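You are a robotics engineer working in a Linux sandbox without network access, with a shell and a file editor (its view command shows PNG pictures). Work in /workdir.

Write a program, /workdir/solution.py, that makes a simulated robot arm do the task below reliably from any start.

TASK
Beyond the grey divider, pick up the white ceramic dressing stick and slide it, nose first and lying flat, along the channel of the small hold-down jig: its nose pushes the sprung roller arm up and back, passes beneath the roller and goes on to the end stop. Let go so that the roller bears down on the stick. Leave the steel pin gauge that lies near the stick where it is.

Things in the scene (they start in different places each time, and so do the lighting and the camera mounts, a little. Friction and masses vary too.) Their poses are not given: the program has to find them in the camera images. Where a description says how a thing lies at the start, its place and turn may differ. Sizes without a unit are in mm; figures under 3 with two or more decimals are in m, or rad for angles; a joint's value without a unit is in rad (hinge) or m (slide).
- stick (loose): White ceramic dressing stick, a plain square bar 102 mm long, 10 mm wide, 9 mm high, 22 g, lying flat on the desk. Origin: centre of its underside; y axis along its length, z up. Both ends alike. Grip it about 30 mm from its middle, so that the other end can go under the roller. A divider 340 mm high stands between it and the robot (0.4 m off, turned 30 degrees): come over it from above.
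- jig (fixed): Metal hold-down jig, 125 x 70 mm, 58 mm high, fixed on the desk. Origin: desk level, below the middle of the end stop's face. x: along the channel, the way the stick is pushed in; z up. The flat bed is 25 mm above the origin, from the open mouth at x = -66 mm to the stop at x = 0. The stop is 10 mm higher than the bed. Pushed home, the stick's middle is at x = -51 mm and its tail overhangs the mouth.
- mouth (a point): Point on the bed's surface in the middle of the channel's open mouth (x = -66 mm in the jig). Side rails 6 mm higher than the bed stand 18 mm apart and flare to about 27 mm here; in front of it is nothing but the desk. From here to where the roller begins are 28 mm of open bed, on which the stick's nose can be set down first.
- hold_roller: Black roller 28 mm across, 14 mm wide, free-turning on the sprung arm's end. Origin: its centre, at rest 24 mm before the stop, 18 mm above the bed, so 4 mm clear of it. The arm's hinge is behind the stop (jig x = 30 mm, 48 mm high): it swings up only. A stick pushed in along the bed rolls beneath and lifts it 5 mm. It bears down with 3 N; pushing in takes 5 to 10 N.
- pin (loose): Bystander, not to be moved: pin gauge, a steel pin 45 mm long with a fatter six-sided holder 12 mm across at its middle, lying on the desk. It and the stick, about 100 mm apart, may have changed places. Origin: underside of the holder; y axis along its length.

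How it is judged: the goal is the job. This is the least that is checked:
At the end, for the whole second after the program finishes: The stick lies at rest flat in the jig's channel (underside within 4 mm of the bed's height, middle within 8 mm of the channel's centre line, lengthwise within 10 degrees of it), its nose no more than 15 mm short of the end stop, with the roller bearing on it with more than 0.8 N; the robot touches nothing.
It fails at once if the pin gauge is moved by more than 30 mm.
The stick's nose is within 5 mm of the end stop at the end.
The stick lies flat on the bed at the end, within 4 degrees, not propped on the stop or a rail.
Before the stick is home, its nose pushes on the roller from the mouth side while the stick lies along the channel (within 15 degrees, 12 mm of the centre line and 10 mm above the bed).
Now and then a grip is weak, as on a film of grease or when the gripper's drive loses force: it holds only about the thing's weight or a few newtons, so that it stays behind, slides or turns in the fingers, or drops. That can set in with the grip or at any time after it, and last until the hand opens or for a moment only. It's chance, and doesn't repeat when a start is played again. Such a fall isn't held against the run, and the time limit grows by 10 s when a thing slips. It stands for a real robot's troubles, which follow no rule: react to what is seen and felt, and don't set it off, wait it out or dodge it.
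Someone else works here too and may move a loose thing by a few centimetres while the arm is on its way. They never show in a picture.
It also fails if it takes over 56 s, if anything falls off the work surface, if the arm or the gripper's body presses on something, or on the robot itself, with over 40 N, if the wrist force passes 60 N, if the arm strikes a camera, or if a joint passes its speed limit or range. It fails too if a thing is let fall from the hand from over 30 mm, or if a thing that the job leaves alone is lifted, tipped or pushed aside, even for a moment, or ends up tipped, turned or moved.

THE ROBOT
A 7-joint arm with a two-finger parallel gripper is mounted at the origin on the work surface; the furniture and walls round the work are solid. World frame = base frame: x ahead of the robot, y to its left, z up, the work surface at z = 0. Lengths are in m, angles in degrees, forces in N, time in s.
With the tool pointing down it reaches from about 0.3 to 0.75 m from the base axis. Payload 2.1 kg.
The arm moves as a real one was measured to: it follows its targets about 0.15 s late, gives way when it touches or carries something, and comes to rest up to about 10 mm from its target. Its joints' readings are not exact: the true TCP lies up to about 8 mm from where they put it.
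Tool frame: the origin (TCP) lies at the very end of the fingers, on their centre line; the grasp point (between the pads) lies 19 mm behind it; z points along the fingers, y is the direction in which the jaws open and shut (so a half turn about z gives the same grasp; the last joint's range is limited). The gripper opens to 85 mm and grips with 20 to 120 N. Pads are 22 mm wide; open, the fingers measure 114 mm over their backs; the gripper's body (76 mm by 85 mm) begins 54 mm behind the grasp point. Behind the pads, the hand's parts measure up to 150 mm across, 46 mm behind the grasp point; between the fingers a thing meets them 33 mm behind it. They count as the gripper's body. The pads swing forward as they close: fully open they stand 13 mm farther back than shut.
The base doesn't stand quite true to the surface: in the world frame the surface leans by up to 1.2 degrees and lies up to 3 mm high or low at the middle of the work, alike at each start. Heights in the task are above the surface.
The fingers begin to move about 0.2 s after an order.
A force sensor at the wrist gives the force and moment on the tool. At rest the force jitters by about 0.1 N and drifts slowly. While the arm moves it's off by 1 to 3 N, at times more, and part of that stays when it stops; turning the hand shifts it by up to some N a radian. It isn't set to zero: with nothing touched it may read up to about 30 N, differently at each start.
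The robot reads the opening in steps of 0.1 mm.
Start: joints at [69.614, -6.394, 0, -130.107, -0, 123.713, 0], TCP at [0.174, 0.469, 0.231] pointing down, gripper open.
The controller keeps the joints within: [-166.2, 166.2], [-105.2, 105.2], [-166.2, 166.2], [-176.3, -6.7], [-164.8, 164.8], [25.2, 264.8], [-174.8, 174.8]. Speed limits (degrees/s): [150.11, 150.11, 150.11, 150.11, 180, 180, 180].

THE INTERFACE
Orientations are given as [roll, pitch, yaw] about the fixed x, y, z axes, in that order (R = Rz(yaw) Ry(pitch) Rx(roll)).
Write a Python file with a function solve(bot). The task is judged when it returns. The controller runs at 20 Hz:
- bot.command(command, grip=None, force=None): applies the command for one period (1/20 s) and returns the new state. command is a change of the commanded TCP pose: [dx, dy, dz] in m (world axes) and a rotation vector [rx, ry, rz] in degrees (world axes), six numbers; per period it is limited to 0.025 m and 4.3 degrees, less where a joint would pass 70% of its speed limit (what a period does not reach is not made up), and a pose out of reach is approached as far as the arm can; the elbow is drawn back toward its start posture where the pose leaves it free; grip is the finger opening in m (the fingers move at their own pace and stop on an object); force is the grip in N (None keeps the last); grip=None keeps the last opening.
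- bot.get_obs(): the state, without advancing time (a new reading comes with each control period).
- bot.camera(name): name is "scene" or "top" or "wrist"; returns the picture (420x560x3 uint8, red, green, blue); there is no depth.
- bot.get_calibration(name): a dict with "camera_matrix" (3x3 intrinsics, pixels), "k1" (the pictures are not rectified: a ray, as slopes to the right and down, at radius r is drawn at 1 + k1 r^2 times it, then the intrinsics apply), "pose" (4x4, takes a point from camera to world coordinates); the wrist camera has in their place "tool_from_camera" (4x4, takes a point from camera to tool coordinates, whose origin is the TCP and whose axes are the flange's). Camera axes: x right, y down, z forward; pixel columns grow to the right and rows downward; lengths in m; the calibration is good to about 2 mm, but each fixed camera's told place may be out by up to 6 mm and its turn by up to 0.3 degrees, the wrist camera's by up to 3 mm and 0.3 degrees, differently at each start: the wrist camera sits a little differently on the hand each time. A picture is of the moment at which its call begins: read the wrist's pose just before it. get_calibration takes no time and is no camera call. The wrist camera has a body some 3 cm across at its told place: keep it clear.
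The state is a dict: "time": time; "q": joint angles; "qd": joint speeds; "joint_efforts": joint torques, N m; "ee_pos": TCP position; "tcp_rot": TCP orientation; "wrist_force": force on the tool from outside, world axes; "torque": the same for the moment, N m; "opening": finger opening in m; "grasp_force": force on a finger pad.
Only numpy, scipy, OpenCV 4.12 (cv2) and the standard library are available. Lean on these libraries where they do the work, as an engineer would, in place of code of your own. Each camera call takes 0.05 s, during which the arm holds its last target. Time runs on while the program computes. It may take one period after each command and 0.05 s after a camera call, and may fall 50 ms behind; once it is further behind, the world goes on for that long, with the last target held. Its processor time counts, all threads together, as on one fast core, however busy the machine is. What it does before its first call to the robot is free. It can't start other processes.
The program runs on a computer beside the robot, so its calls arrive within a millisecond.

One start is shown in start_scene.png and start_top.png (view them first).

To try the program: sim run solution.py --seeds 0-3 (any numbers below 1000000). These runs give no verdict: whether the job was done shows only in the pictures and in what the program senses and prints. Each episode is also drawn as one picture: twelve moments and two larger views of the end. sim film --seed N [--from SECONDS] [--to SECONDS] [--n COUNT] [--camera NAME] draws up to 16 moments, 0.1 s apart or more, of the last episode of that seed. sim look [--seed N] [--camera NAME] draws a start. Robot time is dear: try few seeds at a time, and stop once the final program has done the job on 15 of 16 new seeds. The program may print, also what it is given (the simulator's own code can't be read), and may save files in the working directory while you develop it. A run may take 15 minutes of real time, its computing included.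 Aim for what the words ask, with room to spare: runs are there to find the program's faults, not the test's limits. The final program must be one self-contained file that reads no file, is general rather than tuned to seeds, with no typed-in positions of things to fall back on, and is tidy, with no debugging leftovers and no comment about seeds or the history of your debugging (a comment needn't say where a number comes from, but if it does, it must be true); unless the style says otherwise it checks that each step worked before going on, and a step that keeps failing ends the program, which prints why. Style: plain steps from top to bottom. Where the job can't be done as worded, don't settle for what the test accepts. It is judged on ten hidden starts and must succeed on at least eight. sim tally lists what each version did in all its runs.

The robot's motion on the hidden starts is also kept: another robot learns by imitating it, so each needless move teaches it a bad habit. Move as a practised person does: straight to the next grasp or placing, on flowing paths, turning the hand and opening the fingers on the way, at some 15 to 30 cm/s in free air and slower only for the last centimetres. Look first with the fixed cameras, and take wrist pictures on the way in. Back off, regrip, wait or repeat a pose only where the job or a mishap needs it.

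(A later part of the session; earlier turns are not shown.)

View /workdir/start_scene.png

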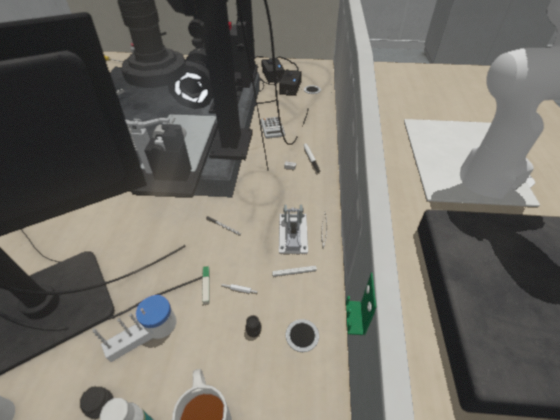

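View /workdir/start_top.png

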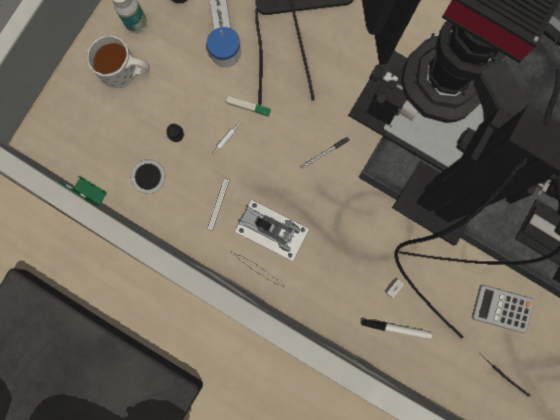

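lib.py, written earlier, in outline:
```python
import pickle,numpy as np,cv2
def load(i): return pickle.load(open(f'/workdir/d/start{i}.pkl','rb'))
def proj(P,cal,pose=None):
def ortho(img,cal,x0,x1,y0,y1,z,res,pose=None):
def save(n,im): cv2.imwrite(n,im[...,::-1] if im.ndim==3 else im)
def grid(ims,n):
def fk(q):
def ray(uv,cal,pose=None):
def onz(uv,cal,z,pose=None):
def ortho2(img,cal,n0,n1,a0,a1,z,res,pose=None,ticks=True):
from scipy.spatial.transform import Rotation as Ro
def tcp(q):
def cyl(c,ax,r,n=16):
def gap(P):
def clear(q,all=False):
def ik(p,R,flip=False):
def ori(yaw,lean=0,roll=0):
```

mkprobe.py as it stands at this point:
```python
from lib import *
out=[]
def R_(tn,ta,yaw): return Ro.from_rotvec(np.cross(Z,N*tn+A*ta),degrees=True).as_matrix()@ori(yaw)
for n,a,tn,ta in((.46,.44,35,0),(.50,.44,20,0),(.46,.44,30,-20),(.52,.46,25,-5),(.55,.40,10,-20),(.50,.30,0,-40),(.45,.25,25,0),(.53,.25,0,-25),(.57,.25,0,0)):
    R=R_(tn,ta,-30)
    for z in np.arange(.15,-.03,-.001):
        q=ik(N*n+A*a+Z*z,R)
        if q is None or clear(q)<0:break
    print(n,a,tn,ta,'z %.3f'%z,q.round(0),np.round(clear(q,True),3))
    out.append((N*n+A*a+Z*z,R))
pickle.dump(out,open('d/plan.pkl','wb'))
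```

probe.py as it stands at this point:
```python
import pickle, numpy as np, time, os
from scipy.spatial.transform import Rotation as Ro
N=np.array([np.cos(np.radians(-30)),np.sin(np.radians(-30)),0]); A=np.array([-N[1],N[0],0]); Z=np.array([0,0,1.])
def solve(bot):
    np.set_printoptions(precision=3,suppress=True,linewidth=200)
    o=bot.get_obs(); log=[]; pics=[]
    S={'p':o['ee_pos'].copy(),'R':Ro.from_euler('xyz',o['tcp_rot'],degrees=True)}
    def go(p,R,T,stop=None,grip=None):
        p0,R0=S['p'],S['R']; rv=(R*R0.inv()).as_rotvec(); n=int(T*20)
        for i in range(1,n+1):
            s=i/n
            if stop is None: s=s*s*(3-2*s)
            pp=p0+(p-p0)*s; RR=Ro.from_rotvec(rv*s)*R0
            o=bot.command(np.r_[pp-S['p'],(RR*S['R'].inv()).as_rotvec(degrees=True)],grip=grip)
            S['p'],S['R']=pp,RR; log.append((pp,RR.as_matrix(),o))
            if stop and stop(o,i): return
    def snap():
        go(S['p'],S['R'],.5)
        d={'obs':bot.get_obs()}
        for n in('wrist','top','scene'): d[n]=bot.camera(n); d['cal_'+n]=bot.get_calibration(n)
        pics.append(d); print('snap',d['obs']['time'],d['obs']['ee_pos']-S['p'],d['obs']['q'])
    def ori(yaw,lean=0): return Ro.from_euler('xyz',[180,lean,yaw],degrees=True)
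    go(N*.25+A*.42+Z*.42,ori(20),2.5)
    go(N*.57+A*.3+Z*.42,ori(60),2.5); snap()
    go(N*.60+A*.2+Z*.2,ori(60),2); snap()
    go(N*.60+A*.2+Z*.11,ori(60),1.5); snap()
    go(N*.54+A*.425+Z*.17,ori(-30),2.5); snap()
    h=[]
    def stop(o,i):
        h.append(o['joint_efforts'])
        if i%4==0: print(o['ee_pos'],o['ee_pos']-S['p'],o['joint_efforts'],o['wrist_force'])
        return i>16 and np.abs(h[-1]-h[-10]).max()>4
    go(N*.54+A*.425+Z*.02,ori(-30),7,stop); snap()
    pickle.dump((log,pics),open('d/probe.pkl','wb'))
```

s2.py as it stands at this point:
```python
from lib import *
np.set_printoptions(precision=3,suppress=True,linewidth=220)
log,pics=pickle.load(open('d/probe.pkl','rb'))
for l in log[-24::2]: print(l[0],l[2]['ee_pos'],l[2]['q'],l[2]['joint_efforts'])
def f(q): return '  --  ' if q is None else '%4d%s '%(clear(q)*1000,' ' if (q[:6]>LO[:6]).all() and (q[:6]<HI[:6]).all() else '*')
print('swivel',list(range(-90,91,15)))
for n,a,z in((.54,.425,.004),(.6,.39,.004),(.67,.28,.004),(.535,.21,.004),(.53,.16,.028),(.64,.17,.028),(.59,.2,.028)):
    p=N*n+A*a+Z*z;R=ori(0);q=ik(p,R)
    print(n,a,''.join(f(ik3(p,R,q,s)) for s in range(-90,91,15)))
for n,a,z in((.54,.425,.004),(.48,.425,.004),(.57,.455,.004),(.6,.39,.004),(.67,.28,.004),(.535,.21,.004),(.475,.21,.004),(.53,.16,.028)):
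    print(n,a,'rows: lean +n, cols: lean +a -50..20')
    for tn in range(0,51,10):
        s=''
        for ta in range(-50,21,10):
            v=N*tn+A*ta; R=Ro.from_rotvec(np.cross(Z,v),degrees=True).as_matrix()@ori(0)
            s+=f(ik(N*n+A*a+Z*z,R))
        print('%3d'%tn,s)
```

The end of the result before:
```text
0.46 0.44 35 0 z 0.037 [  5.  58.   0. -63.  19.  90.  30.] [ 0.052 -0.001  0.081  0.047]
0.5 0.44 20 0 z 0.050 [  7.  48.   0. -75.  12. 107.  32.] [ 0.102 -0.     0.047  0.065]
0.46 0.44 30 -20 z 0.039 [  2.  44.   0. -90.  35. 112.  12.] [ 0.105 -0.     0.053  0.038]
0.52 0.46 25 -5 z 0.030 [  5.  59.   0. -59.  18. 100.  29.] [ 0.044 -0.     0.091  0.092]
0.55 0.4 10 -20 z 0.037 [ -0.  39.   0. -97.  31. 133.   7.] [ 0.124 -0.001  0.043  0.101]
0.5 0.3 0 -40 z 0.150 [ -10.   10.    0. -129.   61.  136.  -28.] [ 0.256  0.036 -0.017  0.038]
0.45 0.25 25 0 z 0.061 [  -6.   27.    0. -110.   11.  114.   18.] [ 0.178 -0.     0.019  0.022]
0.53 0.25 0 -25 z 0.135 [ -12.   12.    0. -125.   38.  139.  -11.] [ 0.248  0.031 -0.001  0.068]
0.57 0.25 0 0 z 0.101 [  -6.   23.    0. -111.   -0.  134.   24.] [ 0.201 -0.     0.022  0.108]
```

```bash
cd /workdir; cat > mkprobe.py <<'E'
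from lib import *
out=[]
def R_(tn,ta,yaw): return Ro.from_rotvec(np.cross(Z,N*tn+A*ta),degrees=True).as_matrix()@ori(yaw)
way=[(N*.5+A*.38+Z*.40,R_(15,0,20))]
for n,a,tn,ta in((.46,.44,35,0),(.50,.44,20,0),(.46,.44,30,-20),(.52,.46,25,-5),(.55,.40,10,-20),(.46,.33,30,0),(.55,.35,0,-35),(.58,.33,0,0)):
    R=R_(tn,ta,20)
    for z in np.arange(.1,-.03,-.001):
        q=ik(N*n+A*a+Z*z,R)
        if q is None or clear(q)<0:break
    print(n,a,tn,ta,'z %.3f'%z,q.round(0),np.round(clear(q,True),3))
    out.append((N*n+A*a+Z*z,R)); way.append((N*n+A*a+Z*(z+.035),R))
for (p0,R0),(p1,R1) in zip(way,way[1:]):
    rv=Ro.from_matrix(R1@R0.T).as_rotvec()
    print([int(1000*clear(ik(p0+(p1-p0)*s,Ro.from_rotvec(rv*s).as_matrix()@R0))) for s in np.linspace(0,1,9)])
pickle.dump(out,open('d/plan.pkl','wb'))
E
python3 mkprobe.py
python3 - <<'E'
s=open('/workdir/probe.py').read()
s=s[:s.index("    go(N*.25+A")]+'''    plan=pickle.load(open('d/plan.pkl','rb')); marks=[]
    go(N*.25+A*.42+Z*.42,ori(20),2,grip=0.0)
    def felt(f0): return lambda o,i: abs(o['wrist_force'][2]-f0)>4
    go(N*.4+A*.38+Z*.37,ori(20),1.5); go(S['p'],S['R'],.4)
    go(N*.4+A*.38+Z*.31,ori(20),3,felt(bot.get_obs()['wrist_force'][2])); print('top',bot.get_obs()['ee_pos'])
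    go(N*.4+A*.38+Z*.39,ori(20),.7)
    go(N*.5+A*.38+Z*.40,Ro.from_rotvec(np.cross(Z,N*15),degrees=True)*ori(20),1)
    for k,(p,R) in enumerate(plan):
        R=Ro.from_matrix(R)
        go(p+Z*.035,R,2.5 if k==0 else 1.5); go(S['p'],S['R'],.4)
        e0=bot.get_obs()['ee_pos'][2]-S['p'][2]; f0=bot.get_obs()['wrist_force'][2]
        go(p-Z*.035,R,2.8,lambda o,i:o['ee_pos'][2]-S['p'][2]-e0>.015 or abs(o['wrist_force'][2]-f0)>5)
        o=bot.get_obs(); marks.append(len(log)); print(k,o['time'],o['ee_pos']-p,o['ee_pos']-S['p'],o['wrist_force'][2]-f0)
        d={'obs':o}
        for n in('wrist','scene'): d[n]=bot.camera(n); d['cal_'+n]=bot.get_calibration(n)
        pics.append(d)
        go(p+Z*.035,R,.6)
    p=N*.64+A*.30
    go(p+Z*.08,ori(20),1);go(p+Z*.025,ori(20),.8); go(S['p'],S['R'],.3)
    go(p-Z*.025,ori(20),2,felt(bot.get_obs()['wrist_force'][2])); print('desk',bot.get_obs()['ee_pos'],bot.get_obs()['ee_pos']-S['p'])
    marks.append(len(log))
    pickle.dump((log,pics,marks),open('d/probe2.pkl','wb'))
'''
open('/workdir/probe2.py','w').write(s)
E
```

```text
0.46 0.44 35 0 z 0.037 [  5.  58.   0. -63.  19.  90. -20.] [ 0.052 -0.001  0.081  0.047]
0.5 0.44 20 0 z 0.050 [  7.  48.   0. -75.  12. 107. -18.] [ 0.102 -0.     0.047  0.065]
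0.46 0.44 30 -20 z 0.039 [  2.  44.   0. -90.  35. 112. -38.] [ 0.105 -0.     0.053  0.039]
0.52 0.46 25 -5 z 0.030 [  5.  59.   0. -59.  18. 100. -21.] [ 0.044 -0.     0.091  0.093]
0.55 0.4 10 -20 z 0.037 [ -0.  39.   0. -97.  31. 133. -43.] [ 0.124 -0.001  0.043  0.101]
0.46 0.33 30 0 z 0.026 [ -1.  42.   0. -92.  15. 106. -28.] [ 0.112 -0.     0.054  0.04 ]
0.55 0.35 0 -35 z 0.100 [  -5.   24.    0. -116.   57.  141.  -71.] [ 0.192  0.019 -0.006  0.089]
0.58 0.33 0 0 z 0.095 [ -0.  31.   0. -99.  -0. 130. -20.] [ 0.174 -0.     0.031  0.119]
[146, 110, 77, 55, 52, 51, 49, 48, 21]
[21, 25, 27, 27, 29, 28, 27, 26, 23]
[23, 26, 28, 29, 27, 25, 24, 23, 21]
[21, 22, 23, 26, 25, 27, 26, 26, 24]
[24, 27, 30, 30, 28, 28, 24, 21, 19]
[19, 21, 23, 25, 26, 26, 24, 21, 19]
[19, 26, 30, 31, 31, 23, 13, 5, 0]
[0, 5, 11, 20, 30, 36, 34, 30, 26]
```

```bash
cd /workdir; sed -i 's/(.55,.35,0,-35)/(.57,.39,0,-35)/' mkprobe.py; python3 mkprobe.py | tail -10 && sim run probe2.py --seeds 0
```

```text
0.57 0.39 0 -35 z 0.053 [  -2.   34.    0. -107.   59.  144.  -71.] [ 0.141 -0.     0.014  0.109]
0.58 0.33 0 0 z 0.095 [ -0.  31.   0. -99.  -0. 130. -20.] [ 0.174 -0.     0.031  0.119]
[146, 110, 77, 55, 52, 51, 49, 48, 21]
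[21, 25, 27, 27, 29, 28, 27, 26, 23]
[23, 26, 28, 29, 27, 25, 24, 23, 21]
[21, 22, 23, 26, 25, 27, 26, 26, 24]
[24, 27, 30, 30, 28, 28, 24, 21, 19]
[19, 21, 23, 25, 26, 26, 24, 21, 19]
[19, 23, 24, 22, 20, 18, 16, 16, 13]
[13, 14, 18, 19, 23, 26, 26, 25, 26]
seed 0: ran (54.6 s)
  peaks (forces smoothed over 0.04 s; joint_speed as a share of its limit): {'wrist_N': 8.04, 'joint_speed': 0.44}
  printed:
    top [0.532 0.125 0.346]
    0 12.7 [-0.006  0.001 -0.023] [-0.006  0.001  0.012] 5.6381292423812885
    1 18.1 [-0.005  0.002 -0.027] [-0.005  0.002  0.008] 0.16645580628437706
    2 23.3 [-0.007 -0.003 -0.021] [-0.007 -0.003  0.009] 6.083707279475153
    3 28.45 [-0.007  0.002 -0.017] [-0.007  0.002  0.011] 5.182541468347229
    4 33.7 [-0.008 -0.003 -0.026] [-0.008 -0.003  0.005] 6.41614754910718
    5 38.7 [-0.006  0.003 -0.016] [-0.006  0.003  0.009] 5.192675469713062
    6 44.1 [-0.009 -0.    -0.031] [-0.009 -0.     0.004] 0.42567281325556827
    7 49.5 [-0.006  0.001 -0.026] [-0.006  0.001  0.009] 0.18791220650262197
    desk [ 0.696 -0.058  0.008] [-0.008  0.002  0.008]
seed 0 drawn, picture: /workdir/pics/film_26_0.png
1 run
```

```bash
cd /workdir; python3 -c "
from lib import *
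np.set_printoptions(precision=3,suppress=True,linewidth=200)
log,pics,marks=pickle.load(open('d/probe2.pkl','rb'))
for k,m in enumerate(marks):
  print(k)
  for l in log[m-25:m:4]: o=l[2];print(o['ee_pos'],'%.1f'%(1000*(o['ee_pos']-l[0])[2]),o['joint_efforts'][[1,3,4]],'%.1f'%o['wrist_force'][2],np.round(clear(o['q'],True),3))
save('m.png',grid([p['scene'] for p in pics]+[pics[0]['wrist']],3))
"
```

View /workdir/m.png

```text
0
[0.612 0.151 0.039] 6.7 [-53.093  22.687   0.51 ] -13.4 [0.048 0.002 0.079 0.042]
[0.612 0.151 0.034] 6.8 [-53.163  22.633   0.492] -12.6 [ 0.045 -0.001  0.079  0.042]
[0.612 0.151 0.029] 6.8 [-53.235  22.594   0.482] -12.9 [ 0.042 -0.003  0.079  0.042]
[0.612 0.151 0.024] 6.8 [-53.273  22.496   0.503] -13.0 [ 0.04  -0.007  0.079  0.042]
[0.612 0.151 0.019] 6.9 [-53.296  22.491   0.487] -12.9 [ 0.037 -0.01   0.079  0.042]
[0.612 0.151 0.014] 7.5 [-52.547  21.948   0.329] -8.9 [ 0.034 -0.013  0.079  0.042]
[0.612 0.152 0.014] 11.9 [-50.101  20.742   0.092] -7.2 [ 0.033 -0.013  0.079  0.042]
1
[0.648 0.133 0.053] 7.5 [-51.431  21.661   0.265] -12.4 [0.094 0.003 0.051 0.062]
[0.648 0.133 0.048] 7.6 [-51.519  21.599   0.238] -12.1 [ 0.092 -0.     0.051  0.062]
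[0.648 0.133 0.043] 7.6 [-51.621  21.571   0.24 ] -12.6 [ 0.089 -0.003  0.051  0.062]
[0.648 0.133 0.038] 7.6 [-51.671  21.544   0.237] -12.6 [ 0.087 -0.005  0.051  0.062]
[0.648 0.133 0.033] 7.7 [-51.718  21.554   0.204] -12.5 [ 0.084 -0.009  0.05   0.062]
[0.648 0.133 0.028] 7.7 [-51.771  21.529   0.194] -12.6 [ 0.081 -0.013  0.05   0.062]
[0.648 0.133 0.023] 7.7 [-51.833  21.543   0.184] -12.5 [ 0.079 -0.016  0.05   0.062]
2
[0.613 0.147 0.043] 4.4 [-47.791  20.323   1.684] -11.7 [0.101 0.005 0.05  0.037]
[0.613 0.147 0.039] 4.6 [-47.886  20.37    1.604] -12.1 [0.097 0.001 0.05  0.036]
[0.613 0.147 0.034] 4.6 [-47.955  20.451   1.558] -11.9 [ 0.094 -0.002  0.05   0.036]
[0.612 0.147 0.029] 4.6 [-47.984  20.463   1.518] -11.9 [ 0.091 -0.004  0.049  0.036]
[0.612 0.147 0.024] 4.7 [-48.069  20.535   1.407] -11.9 [ 0.088 -0.006  0.049  0.035]
[0.612 0.147 0.019] 4.9 [-47.889  20.483   1.336] -8.3 [ 0.085 -0.008  0.049  0.035]
[0.612 0.148 0.018] 9.5 [-45.023  19.152   1.173] -6.2 [ 0.084 -0.009  0.048  0.035]
3
[0.673 0.14  0.039] 7.8 [-53.911  23.31    0.435] -12.7 [0.04  0.01  0.091 0.087]
[0.673 0.14  0.034] 7.9 [-53.994  23.312   0.419] -12.1 [0.037 0.007 0.091 0.087]
[0.673 0.14  0.029] 7.9 [-54.095  23.27    0.413] -12.2 [0.034 0.004 0.091 0.087]
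[0.673 0.14  0.024] 8.0 [-54.08   23.232   0.414] -12.3 [0.032 0.    0.091 0.087]
[0.673 0.14  0.019] 8.1 [-54.187  23.21    0.397] -12.0 [ 0.03  -0.003  0.091  0.087]
[0.673 0.14  0.014] 8.1 [-54.227  23.16    0.351] -12.7 [ 0.027 -0.006  0.091  0.087]
[0.673 0.14  0.013] 11.3 [-51.595  21.96    0.257] -7.2 [ 0.025 -0.007  0.091  0.087]
4
[0.67  0.068 0.04 ] 4.4 [-46.665  20.659   1.485] -11.5 [0.12  0.002 0.04  0.099]
[0.67  0.068 0.035] 4.3 [-46.791  20.722   1.471] -11.5 [ 0.117 -0.001  0.04   0.098]
[0.67  0.068 0.03 ] 4.3 [-46.85   20.717   1.426] -11.7 [ 0.113 -0.005  0.04   0.098]
[0.669 0.068 0.025] 4.4 [-46.917  20.735   1.438] -11.4 [ 0.11  -0.007  0.039  0.098]
[0.669 0.068 0.02 ] 4.4 [-46.993  20.81    1.39 ] -11.6 [ 0.107 -0.008  0.039  0.097]
[0.668 0.068 0.015] 4.4 [-47.071  20.886   1.386] -11.6 [ 0.104 -0.01   0.039  0.097]
[0.668 0.068 0.011] 4.9 [-46.077  20.371   1.262] -5.5 [ 0.1   -0.014  0.038  0.097]
5
[0.558 0.059 0.039] 8.0 [-46.665  20.979   0.115] -12.7 [0.118 0.007 0.053 0.034]
[0.557 0.059 0.034] 8.2 [-46.795  20.913   0.079] -12.5 [0.114 0.004 0.053 0.035]
[0.558 0.059 0.029] 8.2 [-46.886  20.846   0.045] -12.0 [0.111 0.    0.053 0.035]
[0.558 0.059 0.024] 8.3 [-46.969  20.771   0.02 ] -12.2 [ 0.108 -0.002  0.053  0.035]
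[0.558 0.059 0.019] 8.4 [-47.057  20.668   0.02 ] -12.7 [ 0.104 -0.003  0.053  0.035]
[0.558 0.059 0.014] 8.4 [-47.172  20.58    0.01 ] -12.5 [ 0.101 -0.006  0.053  0.035]
[0.558 0.059 0.01 ] 9.1 [-46.207  19.818  -0.033] -7.4 [ 0.098 -0.008  0.053  0.035]
6
[0.68  0.052 0.051] 3.4 [-42.84   20.329   0.775] -11.3 [ 0.127 -0.008  0.012  0.103]
[0.68  0.052 0.046] 3.3 [-42.875  20.432   0.721] -10.9 [ 0.124 -0.011  0.011  0.102]
[0.679 0.052 0.041] 3.4 [-42.944  20.237   0.702] -10.7 [ 0.12  -0.013  0.011  0.102]
[0.679 0.052 0.036] 3.5 [-43.075  20.121   0.694] -11.0 [ 0.116 -0.015  0.011  0.102]
[0.679 0.052 0.032] 3.5 [-43.217  20.013   0.626] -10.9 [ 0.112 -0.016  0.011  0.102]
[0.679 0.052 0.027] 3.6 [-43.302  19.875   0.631] -10.9 [ 0.108 -0.019  0.011  0.102]
[0.679 0.052 0.022] 3.6 [-43.407  19.727   0.576] -10.8 [ 0.103 -0.021  0.011  0.102]
7
[ 0.661 -0.001  0.095] 5.5 [-45.108  22.151  -0.244] -12.0 [0.175 0.003 0.032 0.113]
[ 0.661 -0.001  0.091] 5.6 [-45.198  21.917  -0.224] -11.9 [0.172 0.    0.031 0.113]
[ 0.661 -0.001  0.086] 5.6 [-45.299  21.728  -0.238] -12.1 [ 0.169 -0.003  0.029  0.113]
[ 0.661 -0.001  0.081] 5.7 [-45.437  21.58   -0.257] -12.1 [ 0.166 -0.005  0.028  0.114]
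[ 0.661 -0.001  0.076] 5.7 [-45.543  21.414  -0.229] -12.2 [ 0.162 -0.008  0.027  0.114]
[ 0.661 -0.002  0.072] 6.9 [-44.649  20.804  -0.256] -11.8 [ 0.16  -0.01   0.027  0.114]
[ 0.661 -0.003  0.069] 8.7 [-43.887  20.211  -0.24 ] -12.0 [ 0.158 -0.012  0.028  0.115]
8
[ 0.695 -0.058  0.025] 0.4 [-51.684  23.432  -0.053] -12.8 [0.102 0.003 0.08  0.171]
[ 0.698 -0.058  0.026] 1.3 [-50.07   22.259  -0.03 ] -12.0 [0.102 0.004 0.081 0.173]
[ 0.698 -0.058  0.026] 6.2 [-48.87   21.703  -0.074] -12.0 [0.101 0.004 0.081 0.173]
[ 0.696 -0.058  0.022] 6.5 [-49.564  22.091  -0.088] -12.2 [0.099 0.002 0.081 0.172]
[ 0.696 -0.058  0.016] 5.7 [-49.964  22.299  -0.098] -12.1 [ 0.095 -0.001  0.081  0.172]
[ 0.696 -0.058  0.011] 6.0 [-49.719  22.199  -0.111] -11.9 [ 0.092 -0.004  0.08   0.172]
[ 0.696 -0.058  0.008] 8.4 [-47.661  21.126  -0.156] -7.5 [ 0.09  -0.006  0.08   0.172]
```

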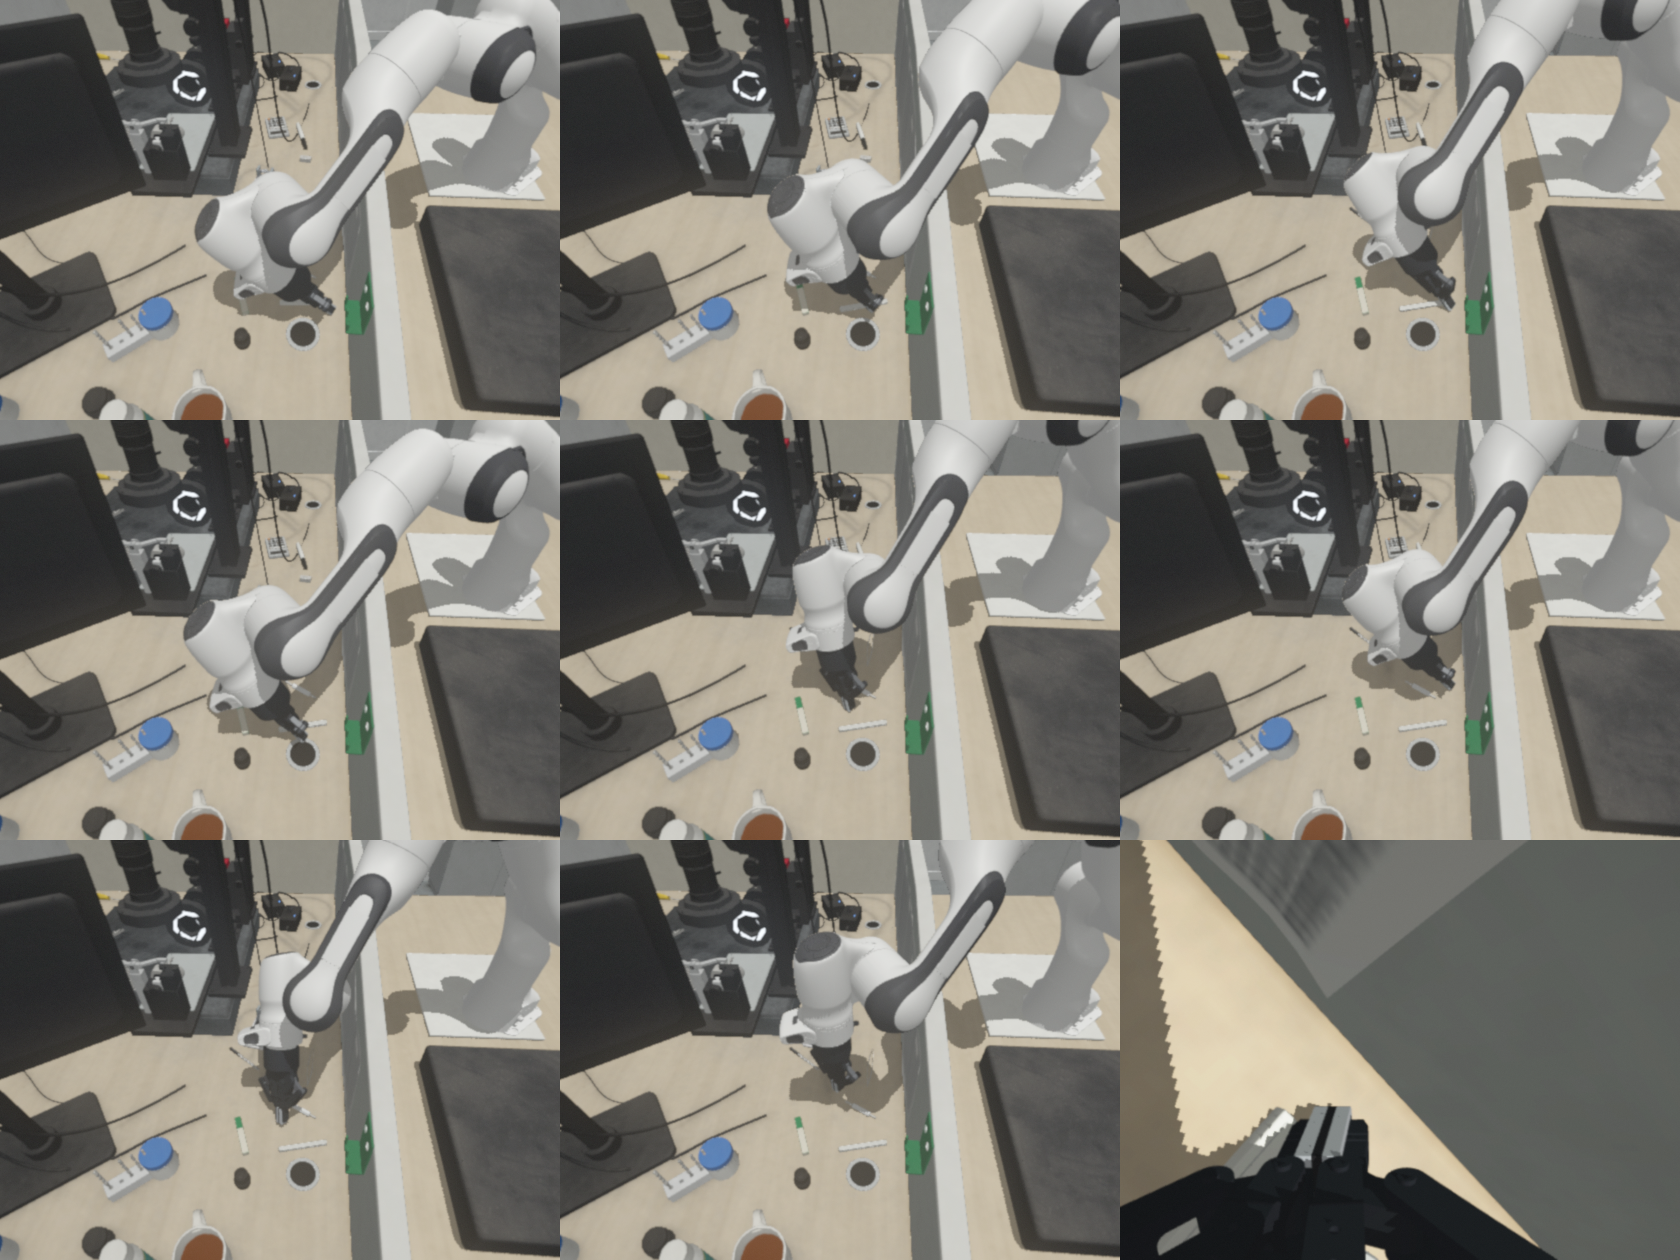

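```bash
cd /workdir; cat >> lib.py <<'E'
def edge_in(q,k=4):
    T=fk(q)[k]; p=(N*.416+Z*.346-T[:3,3])@T[:3,:3]; d=A@T[:3,:3]
    return np.array([(p+d*(y-p[1])/d[1])[[0,2]] for y in(-.04,0,.04,.085,.12)]).ravel()*1000
E
python3 -c "
from lib import *
np.set_printoptions(precision=0,suppress=True,linewidth=200)
log,pics=pickle.load(open('d/probe.pkl','rb'));print('c',edge_in(pics[-1]['obs']['q']))
log,pics,marks=pickle.load(open('d/probe2.pkl','rb'))
for k,m in enumerate(marks): print(k,edge_in(log[m-1][2]['q']))
p=pics[1];q=p['obs']['q'];F=fk(q)
ims=[]
log1,pics1=pickle.load(open('d/probe.pkl','rb'))
for p,n in((pics[1],'scene'),(pics[6],'scene'),(pics1[-1],'top'),(pics1[2],'scene')):
  im=cv2.resize(p[n],None,fx=3,fy=3,interpolation=cv2.INTER_CUBIC);F=fk(p['obs']['q'])
  for k,c in((3,(0,255,0)),(4,(255,0,0)),(5,(0,0,255))):
    for u in proj(HULL[k]@F[k][:3,:3].T+F[k][:3,3],p['cal_'+n]): cv2.circle(im,tuple(np.int32(u*3+1)),2,c,-1)
  ims.append(im[:900,550:1450] if n=='scene' else im[360:,:900])
save('m.png',grid(ims,2))
"
```

View /workdir/m.png

```text
c [ 97. -50.  80. -26.  63.  -1.  44.  27.  28.  48.]
0 [  44. -199.   42. -174.   41. -149.   39. -121.   37.  -99.]
1 [  60. -155.   52. -130.   44. -105.   35.  -78.   28.  -56.]
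2 [  38. -147.   43. -126.   48. -106.   53.  -82.   58.  -64.]
3 [  50. -208.   49. -183.   48. -157.   47. -129.   46. -107.]
4 [  38. -134.   40. -116.   41.  -99.   42.  -79.   43.  -64.]
5 [  58. -143.   53. -126.   48. -109.   42.  -90.   38.  -75.]
6 [   4. -126.   24. -105.   44.  -85.   66.  -62.   83.  -45.]
7 [ 87. -87.  73. -71.  58. -54.  42. -36.  30. -21.]
8 [  80. -163.   68. -150.   55. -137.   41. -122.   30. -111.]
```

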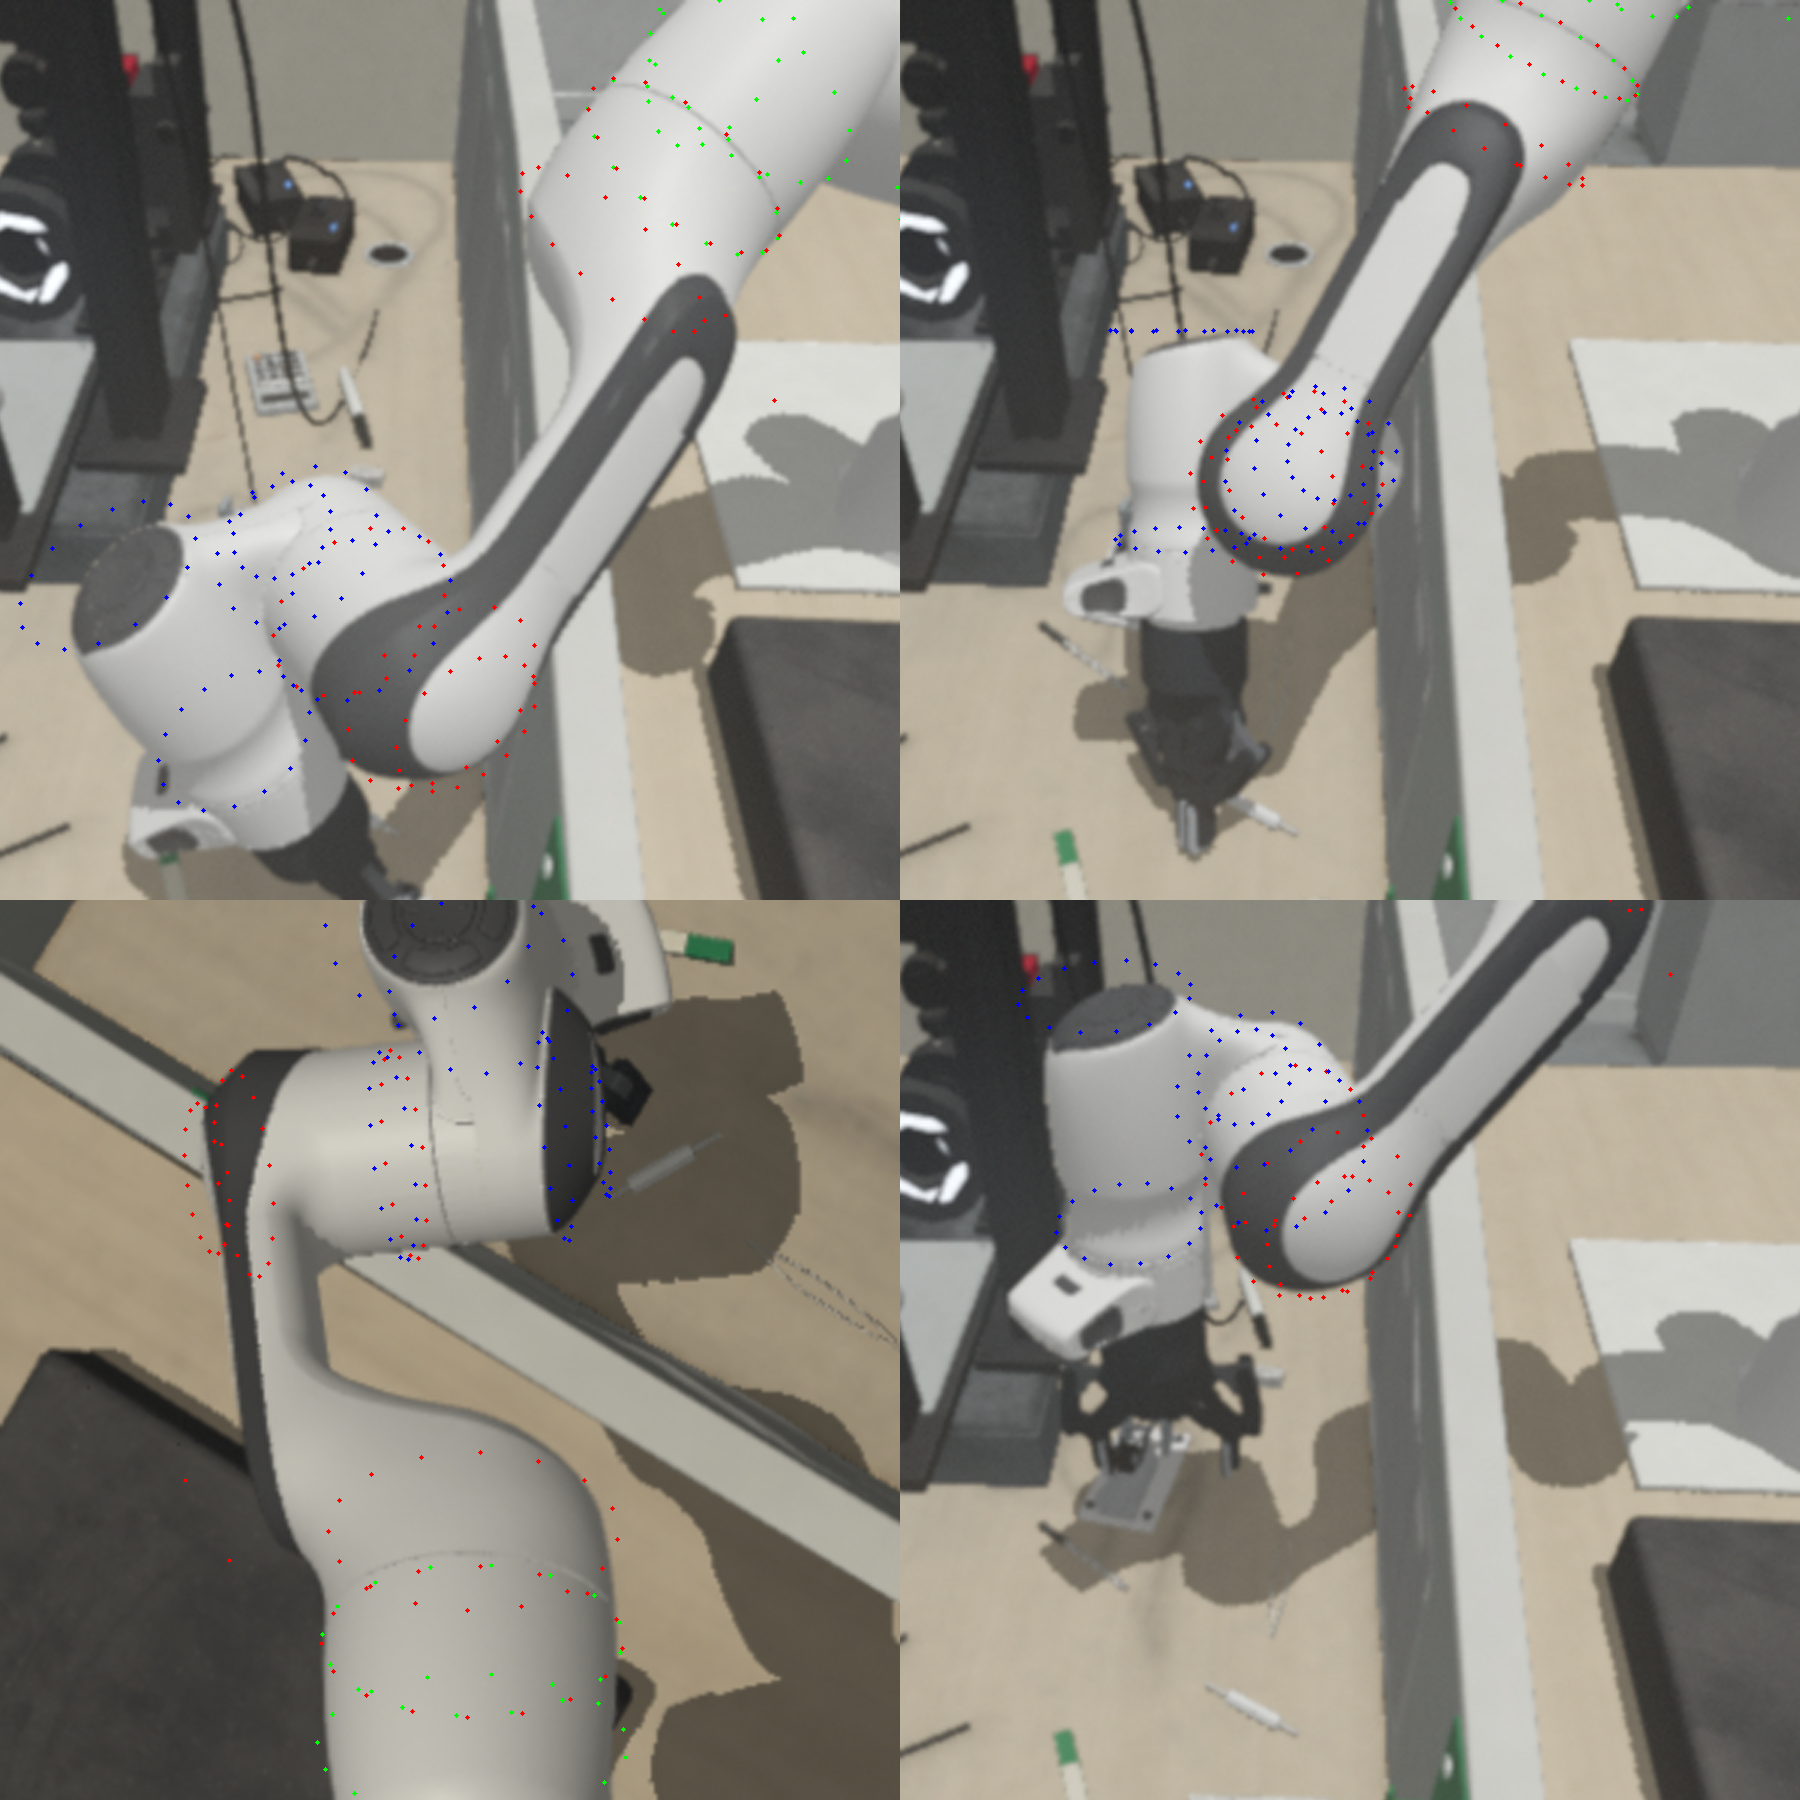

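```bash
cd /workdir; cat >> lib.py <<'E'
def sec(z,w,y0,y1): return np.array([[x,y,z] for x in(-w,w) for y in(y0,y1)])
PIECES=[
 (3,HULL[3]),
 (4,np.vstack([cyl((0,0,z),(0,0,1),.056) for z in(-.26,-.205)]+[sec(-.15,.026,.05,.09)])),
 (4,np.vstack([sec(-.15,.024,.06,.095),sec(-.03,.028,.075,.112)])),
 (4,np.vstack([cyl((0,y,0),(0,1,0),r) for y,r in((.02,.047),(.10,.049),(.12,.033))])),
 (5,np.vstack([cyl((0,0,z),(0,0,1),r) for z,r in((-.02,.046),(.035,.046),(.056,.03))]+[cyl((.088,y,0),(0,1,0),.043) for y in(-.052,.06)])),
 (6,HULL[6])]
def clear(q,all=False):
    F=fk(q); g=[gap(H@F[k][:3,:3].T+F[k][:3,3]) for k,H in PIECES]
    return np.array(g) if all else min(g)
E
cat > s3.py <<'E'
from lib import *
np.set_printoptions(precision=0,suppress=True,linewidth=200)
log,pics=pickle.load(open('d/probe.pkl','rb'));print('c',clear(pics[-1]['obs']['q'],True)*1000)
log,pics,marks=pickle.load(open('d/probe2.pkl','rb'))
for k,m in enumerate(marks): print(k,clear(log[m-1][2]['q'],True)*1000)
def show(p,yaw,flip,rolls=(0,)):
  for roll in rolls:
    s=''
    for t in range(-60,11,5):
        q=ik(p,ori(yaw,t,roll),flip)
        s+='   --   ' if q is None else '%4d(%d) '%(clear(q)*1000,clear(q,True).argmin())
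    print('%4d %3d'%(yaw,roll),s)
print('        ',''.join('%4d    '%t for t in range(-60,11,5)))
for n,a in((.48,.425),(.51,.455),(.54,.39),(.61,.28),(.475,.21),(.58,.42)):
  print('stick',n,a)
  for yaw in(120,150,180): show(N*n+A*a+Z*.011,yaw,False)
for n,a in((.53,.08),(.53,.16),(.54,.32),(.56,.2),(.59,.2),(.64,.17),(.64,.3)):
    print('jig',n,a)
    for yaw in(45,60,75): show(N*n+A*a+Z*.035,yaw,False)
E
python3 s3.py
```

```text
c [184. 130.  47.   4.  24.  74.]
0 [33.  4. 13. 52. 89. 42.]
1 [79. 41.  3. 18. 62. 62.]
2 [84. 42. 25. 37. 54. 35.]
3 [ 25.   4.  21.  64. 101.  87.]
4 [100.  51.  15.  25.  44.  97.]
5 [98. 47. 13. 32. 62. 35.]
6 [103.  56.  28.  24.  13. 102.]
7 [158.  91.   8.  -2.  39. 115.]
8 [ 90.  31.  10.  54.  90. 172.]
          -60     -55     -50     -45     -40     -35     -30     -25     -20     -15     -10      -5       0       5      10    
stick 0.48 0.425
 120   0  -38(0)  -19(1)  -10(1)    1(1)   17(1)   31(1)   21(2)    5(2)  -15(2)  -36(3)  -61(3)  -71(3)  -50(3)  -60(4)  -68(4) 
 150   0    --      --      --      --    -36(1)   -5(1)   12(2)    0(2)  -17(2)  -32(2)  -56(3)  -74(3)  -50(3)  -66(4)  -77(4) 
 180   0    --      --      --      --      --      --    -25(2)  -28(2)  -40(2)  -40(3)  -63(3)  -72(3)  -50(3)  -68(4)  -84(4) 
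stick 0.51 0.455
 120   0    --      --    -39(0)  -19(1)   -9(1)    5(1)   19(1)   18(2)    0(2)  -20(2)  -37(2)  -55(3)  -77(3)  -61(3)  -43(3) 
 150   0    --      --      --      --      --      --    -31(1)    1(1)   -4(2)  -21(2)  -39(2)  -51(3)  -77(3)  -58(3)  -50(4) 
 180   0    --      --      --      --      --      --      --      --    -28(2)  -37(2)  -41(2)  -55(3)  -77(3)  -60(3)  -55(4) 
stick 0.54 0.39
 120   0    --      --    -48(0)  -10(0)    4(1)   11(1)   24(1)   36(1)   27(2)    7(2)  -15(2)  -40(2)  -46(3)  -68(3)  -72(3) 
 150   0    --      --      --      --      --      --     -8(1)   11(1)   18(2)    3(2)  -17(2)  -39(2)  -46(3)  -70(3)  -65(3) 
 180   0    --      --      --      --      --      --      --     -6(1)   -5(2)  -14(2)  -29(2)  -44(2)  -46(3)  -67(3)  -69(3) 
stick 0.61 0.28
 120   0    --      --      --      --      --      0(0)   28(1)   33(1)   37(1)   45(1)   39(2)   18(2)   -5(2)  -29(2)  -52(2) 
 150   0    --      --      --      --      --      --      --      9(0)   29(1)   37(1)   35(2)   16(2)   -5(2)  -28(2)  -53(2) 
 180   0    --      --      --      --      --      --      --     -8(0)   20(1)   29(2)   22(2)    9(2)   -5(2)  -20(2)  -36(2) 
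stick 0.475 0.21
 120   0   11(1)   17(1)   24(1)   39(1)   51(1)   52(2)   38(2)   22(2)    2(2)  -21(3)  -50(3)  -66(3)  -72(4)  -84(4)  -88(4) 
 150   0  -51(0)   -5(0)   15(1)   23(1)   36(1)   43(2)   30(2)   13(2)   -6(2)  -26(2)  -51(3)  -69(3)  -72(4)  -92(4)  -92(4) 
 180   0    --    -25(1)   -4(1)    6(1)    6(2)    1(2)   -8(2)  -20(2)  -34(2)  -43(3)  -64(3)  -65(3)  -72(4)  -94(4)  -97(4) 
stick 0.58 0.42
 120   0    --      --      --      --      --      --     -5(1)    3(1)   15(1)   22(2)    5(2)  -15(2)  -37(2)  -54(2)  -47(3) 
 150   0    --      --      --      --      --      --      --      --    -15(1)    8(1)    1(2)  -16(2)  -37(2)  -53(2)  -54(3) 
 180   0    --      --      --      --      --      --      --      --      --     -6(2)  -10(2)  -22(2)  -37(2)  -56(2)  -47(3) 
jig 0.53 0.08
  45   0  -39(4)  -39(4)  -39(4)  -39(4)  -40(4)  -41(4)  -42(4)  -42(4)  -43(4)  -42(4)  -37(4)  -27(3)  -36(3)  -39(3)  -39(3) 
  60   0    7(4)    4(4)    1(4)   -2(4)   -5(4)   -9(4)  -12(4)  -16(4)  -21(4)  -24(4)  -24(4)  -21(4)  -36(3)  -47(3)  -53(3) 
  75   0   32(1)   48(1)   48(4)   42(4)   35(4)   27(4)   18(4)    9(4)    1(4)   -5(4)  -11(4)  -15(3)  -36(3)  -53(3)  -66(3) 
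jig 0.53 0.16
  45   0  -38(4)  -39(4)  -39(4)  -40(4)  -42(4)  -44(4)  -45(4)  -46(4)  -47(4)  -43(4)  -34(4)  -42(3)  -46(3)  -45(3)  -42(3) 
  60   0    6(4)    3(4)    0(4)   -4(4)   -8(4)  -11(4)  -15(4)  -20(4)  -24(4)  -24(4)  -21(4)  -35(3)  -46(3)  -52(3)  -56(3) 
  75   0   37(1)   51(1)   47(4)   40(4)   33(4)   24(4)   15(4)    7(4)    0(4)   -5(4)   -8(4)  -28(3)  -46(3)  -59(3)  -68(3) 
jig 0.54 0.32
  45   0  -31(4)  -33(4)  -35(4)  -37(4)  -41(4)  -43(4)  -45(4)  -45(4)  -38(4)  -42(3)  -48(3)  -49(3)  -45(3)  -40(3)  -33(3) 
  60   0   12(4)    8(4)    3(4)    0(4)   -4(4)   -9(4)  -13(4)  -15(4)  -12(4)  -21(3)  -34(3)  -42(3)  -45(3)  -46(3)  -46(3) 
  75   0   32(1)   45(1)   52(4)   44(4)   36(4)   28(4)   21(4)   16(4)   13(4)   -4(3)  -21(3)  -35(3)  -45(3)  -52(3)  -59(3) 
jig 0.56 0.2
  45   0  -13(4)  -13(4)  -14(4)  -15(4)  -17(4)  -18(4)  -19(4)  -20(4)  -19(4)  -12(4)  -10(3)  -18(2)  -21(2)  -26(2)  -27(2) 
  60   0   32(4)   29(4)   25(4)   22(4)   18(4)   15(4)   10(4)    6(4)    5(4)    6(4)    2(3)  -11(2)  -21(2)  -28(2)  -35(2) 
  75   0   28(1)   43(1)   56(1)   67(1)   59(4)   51(4)   43(4)   36(4)   30(4)   26(4)   14(3)   -5(2)  -21(2)  -30(3)  -39(3) 
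jig 0.59 0.2
  45   0   12(4)   11(4)   11(4)   10(4)    9(4)    8(4)    8(4)    7(4)   10(4)   17(4)   14(2)    5(2)    0(2)   -3(2)   -4(2) 
  60   0   37(1)   50(1)   53(4)   49(4)   46(4)   43(4)   39(4)   36(4)   34(4)   36(4)   25(2)   11(2)    0(2)   -9(2)  -16(2) 
  75   0   17(1)   31(1)   44(1)   56(1)   66(1)   75(1)   72(4)   66(4)   60(4)   49(2)   36(2)   17(2)    0(2)  -16(2)  -29(2) 
jig 0.64 0.17
  45   0   38(1)   49(1)   55(4)   55(4)   55(4)   55(4)   55(4)   56(4)   60(4)   57(2)   50(2)   43(2)   37(2)   33(2)   29(2) 
  60   0   18(1)   31(1)   43(1)   52(1)   61(1)   67(1)   73(1)   77(1)   77(1)   70(2)   60(2)   50(2)   37(2)   26(2)   17(2) 
  75   0   18(1)   25(1)   31(1)   39(1)   48(1)   56(1)   64(1)   70(1)   74(1)   76(1)   68(2)   54(2)   37(2)   21(2)    8(2) 
jig 0.64 0.3
  45   0   33(1)   43(1)   51(4)   50(4)   50(4)   49(4)   50(4)   54(4)   44(2)   38(2)   32(2)   26(2)   22(2)   20(2)   18(2) 
  60   0   15(1)   26(1)   36(1)   45(1)   51(1)   56(1)   61(1)   63(1)   62(2)   52(2)   42(2)   31(2)   22(2)   16(2)    8(2) 
  75   0   14(1)   20(1)   25(1)   30(1)   38(1)   45(1)   51(1)   56(1)   60(1)   62(1)   52(2)   37(2)   22(2)    9(2)   -1(2)
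```

```bash
cd /workdir; python3 - <<'E'
s=open('/workdir/probe.py').read()
s=s[:s.index("    go(N*.25+A")]+'''    go(N*.25+A*.42+Z*.42,ori(20),2,grip=0.012)
    go(N*.55+A*.3+Z*.42,ori(60),2)
    J=N*.638+A*.092; yaw=48; X=-np.array([np.cos(np.radians(yaw)),np.sin(np.radians(yaw)),0]); Y=np.cross(Z,X)
    for x,y,z,lean in((-.04,0,.15,0),(-.05,-.02,.08,0),(-.10,-.025,.07,0),(-.085,0,.075,-15),(-.125,0,.06,-15),(-.125,0,.05,-30),(-.09,0,.05,-30),(-.085,0,.04,-30)):
        go(J+X*x+Y*y+Z*z,ori(yaw,lean),2); snap()
    pickle.dump((log,pics),open('d/probe3.pkl','wb'))
'''
open('/workdir/probe3.py','w').write(s)
E
sim run probe3.py --seeds 0; python3 -c "
from lib import *
log,pics=pickle.load(open('d/probe3.pkl','rb'))
save('m.png',grid([p['wrist'] for p in pics]+[pics[-1]['scene']],3))"
```

View /workdir/m.png

```text
seed 0: ran (26.5 s)
  peaks (forces smoothed over 0.04 s; joint_speed as a share of its limit): {'wrist_N': 1.02, 'joint_speed': 0.31}
  printed:
    snap 6.5 [-0.005  0.002 -0.001] [ -8.212  25.667 -11.544 -99.818   5.452 123.887 -69.491]
    snap 9.15 [-0.004  0.004  0.002] [ -13.035   28.818   -4.3   -105.116    3.583  132.706  -67.803]
    snap 11.8 [-0.006  0.003  0.002] [ -12.322   31.824   -0.807 -101.762    1.85   133.12   -62.756]
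    snap 14.45 [-0.004 -0.    -0.   ] [ -24.83    31.828    6.879 -103.582   13.966  138.872  -77.256]
    snap 17.1 [-0.009  0.001  0.002] [ -22.999   34.951    8.196 -100.985   13.964  140.217  -75.935]
    snap 19.75 [-0.005  0.001  0.   ] [ -35.662   37.262   19.065 -104.483   29.218  146.212  -93.077]
    snap 22.4 [ 0.002 -0.001 -0.006] [ -38.632   36.997   19.065 -105.843   30.817  146.214  -97.158]
    snap 25.05 [-0.001  0.002 -0.001] [ -39.09    36.992   19.065 -106.656   31.405  146.212  -98.341]
seed 0 drawn, picture: /workdir/pics/film_27_0.png
1 run
```

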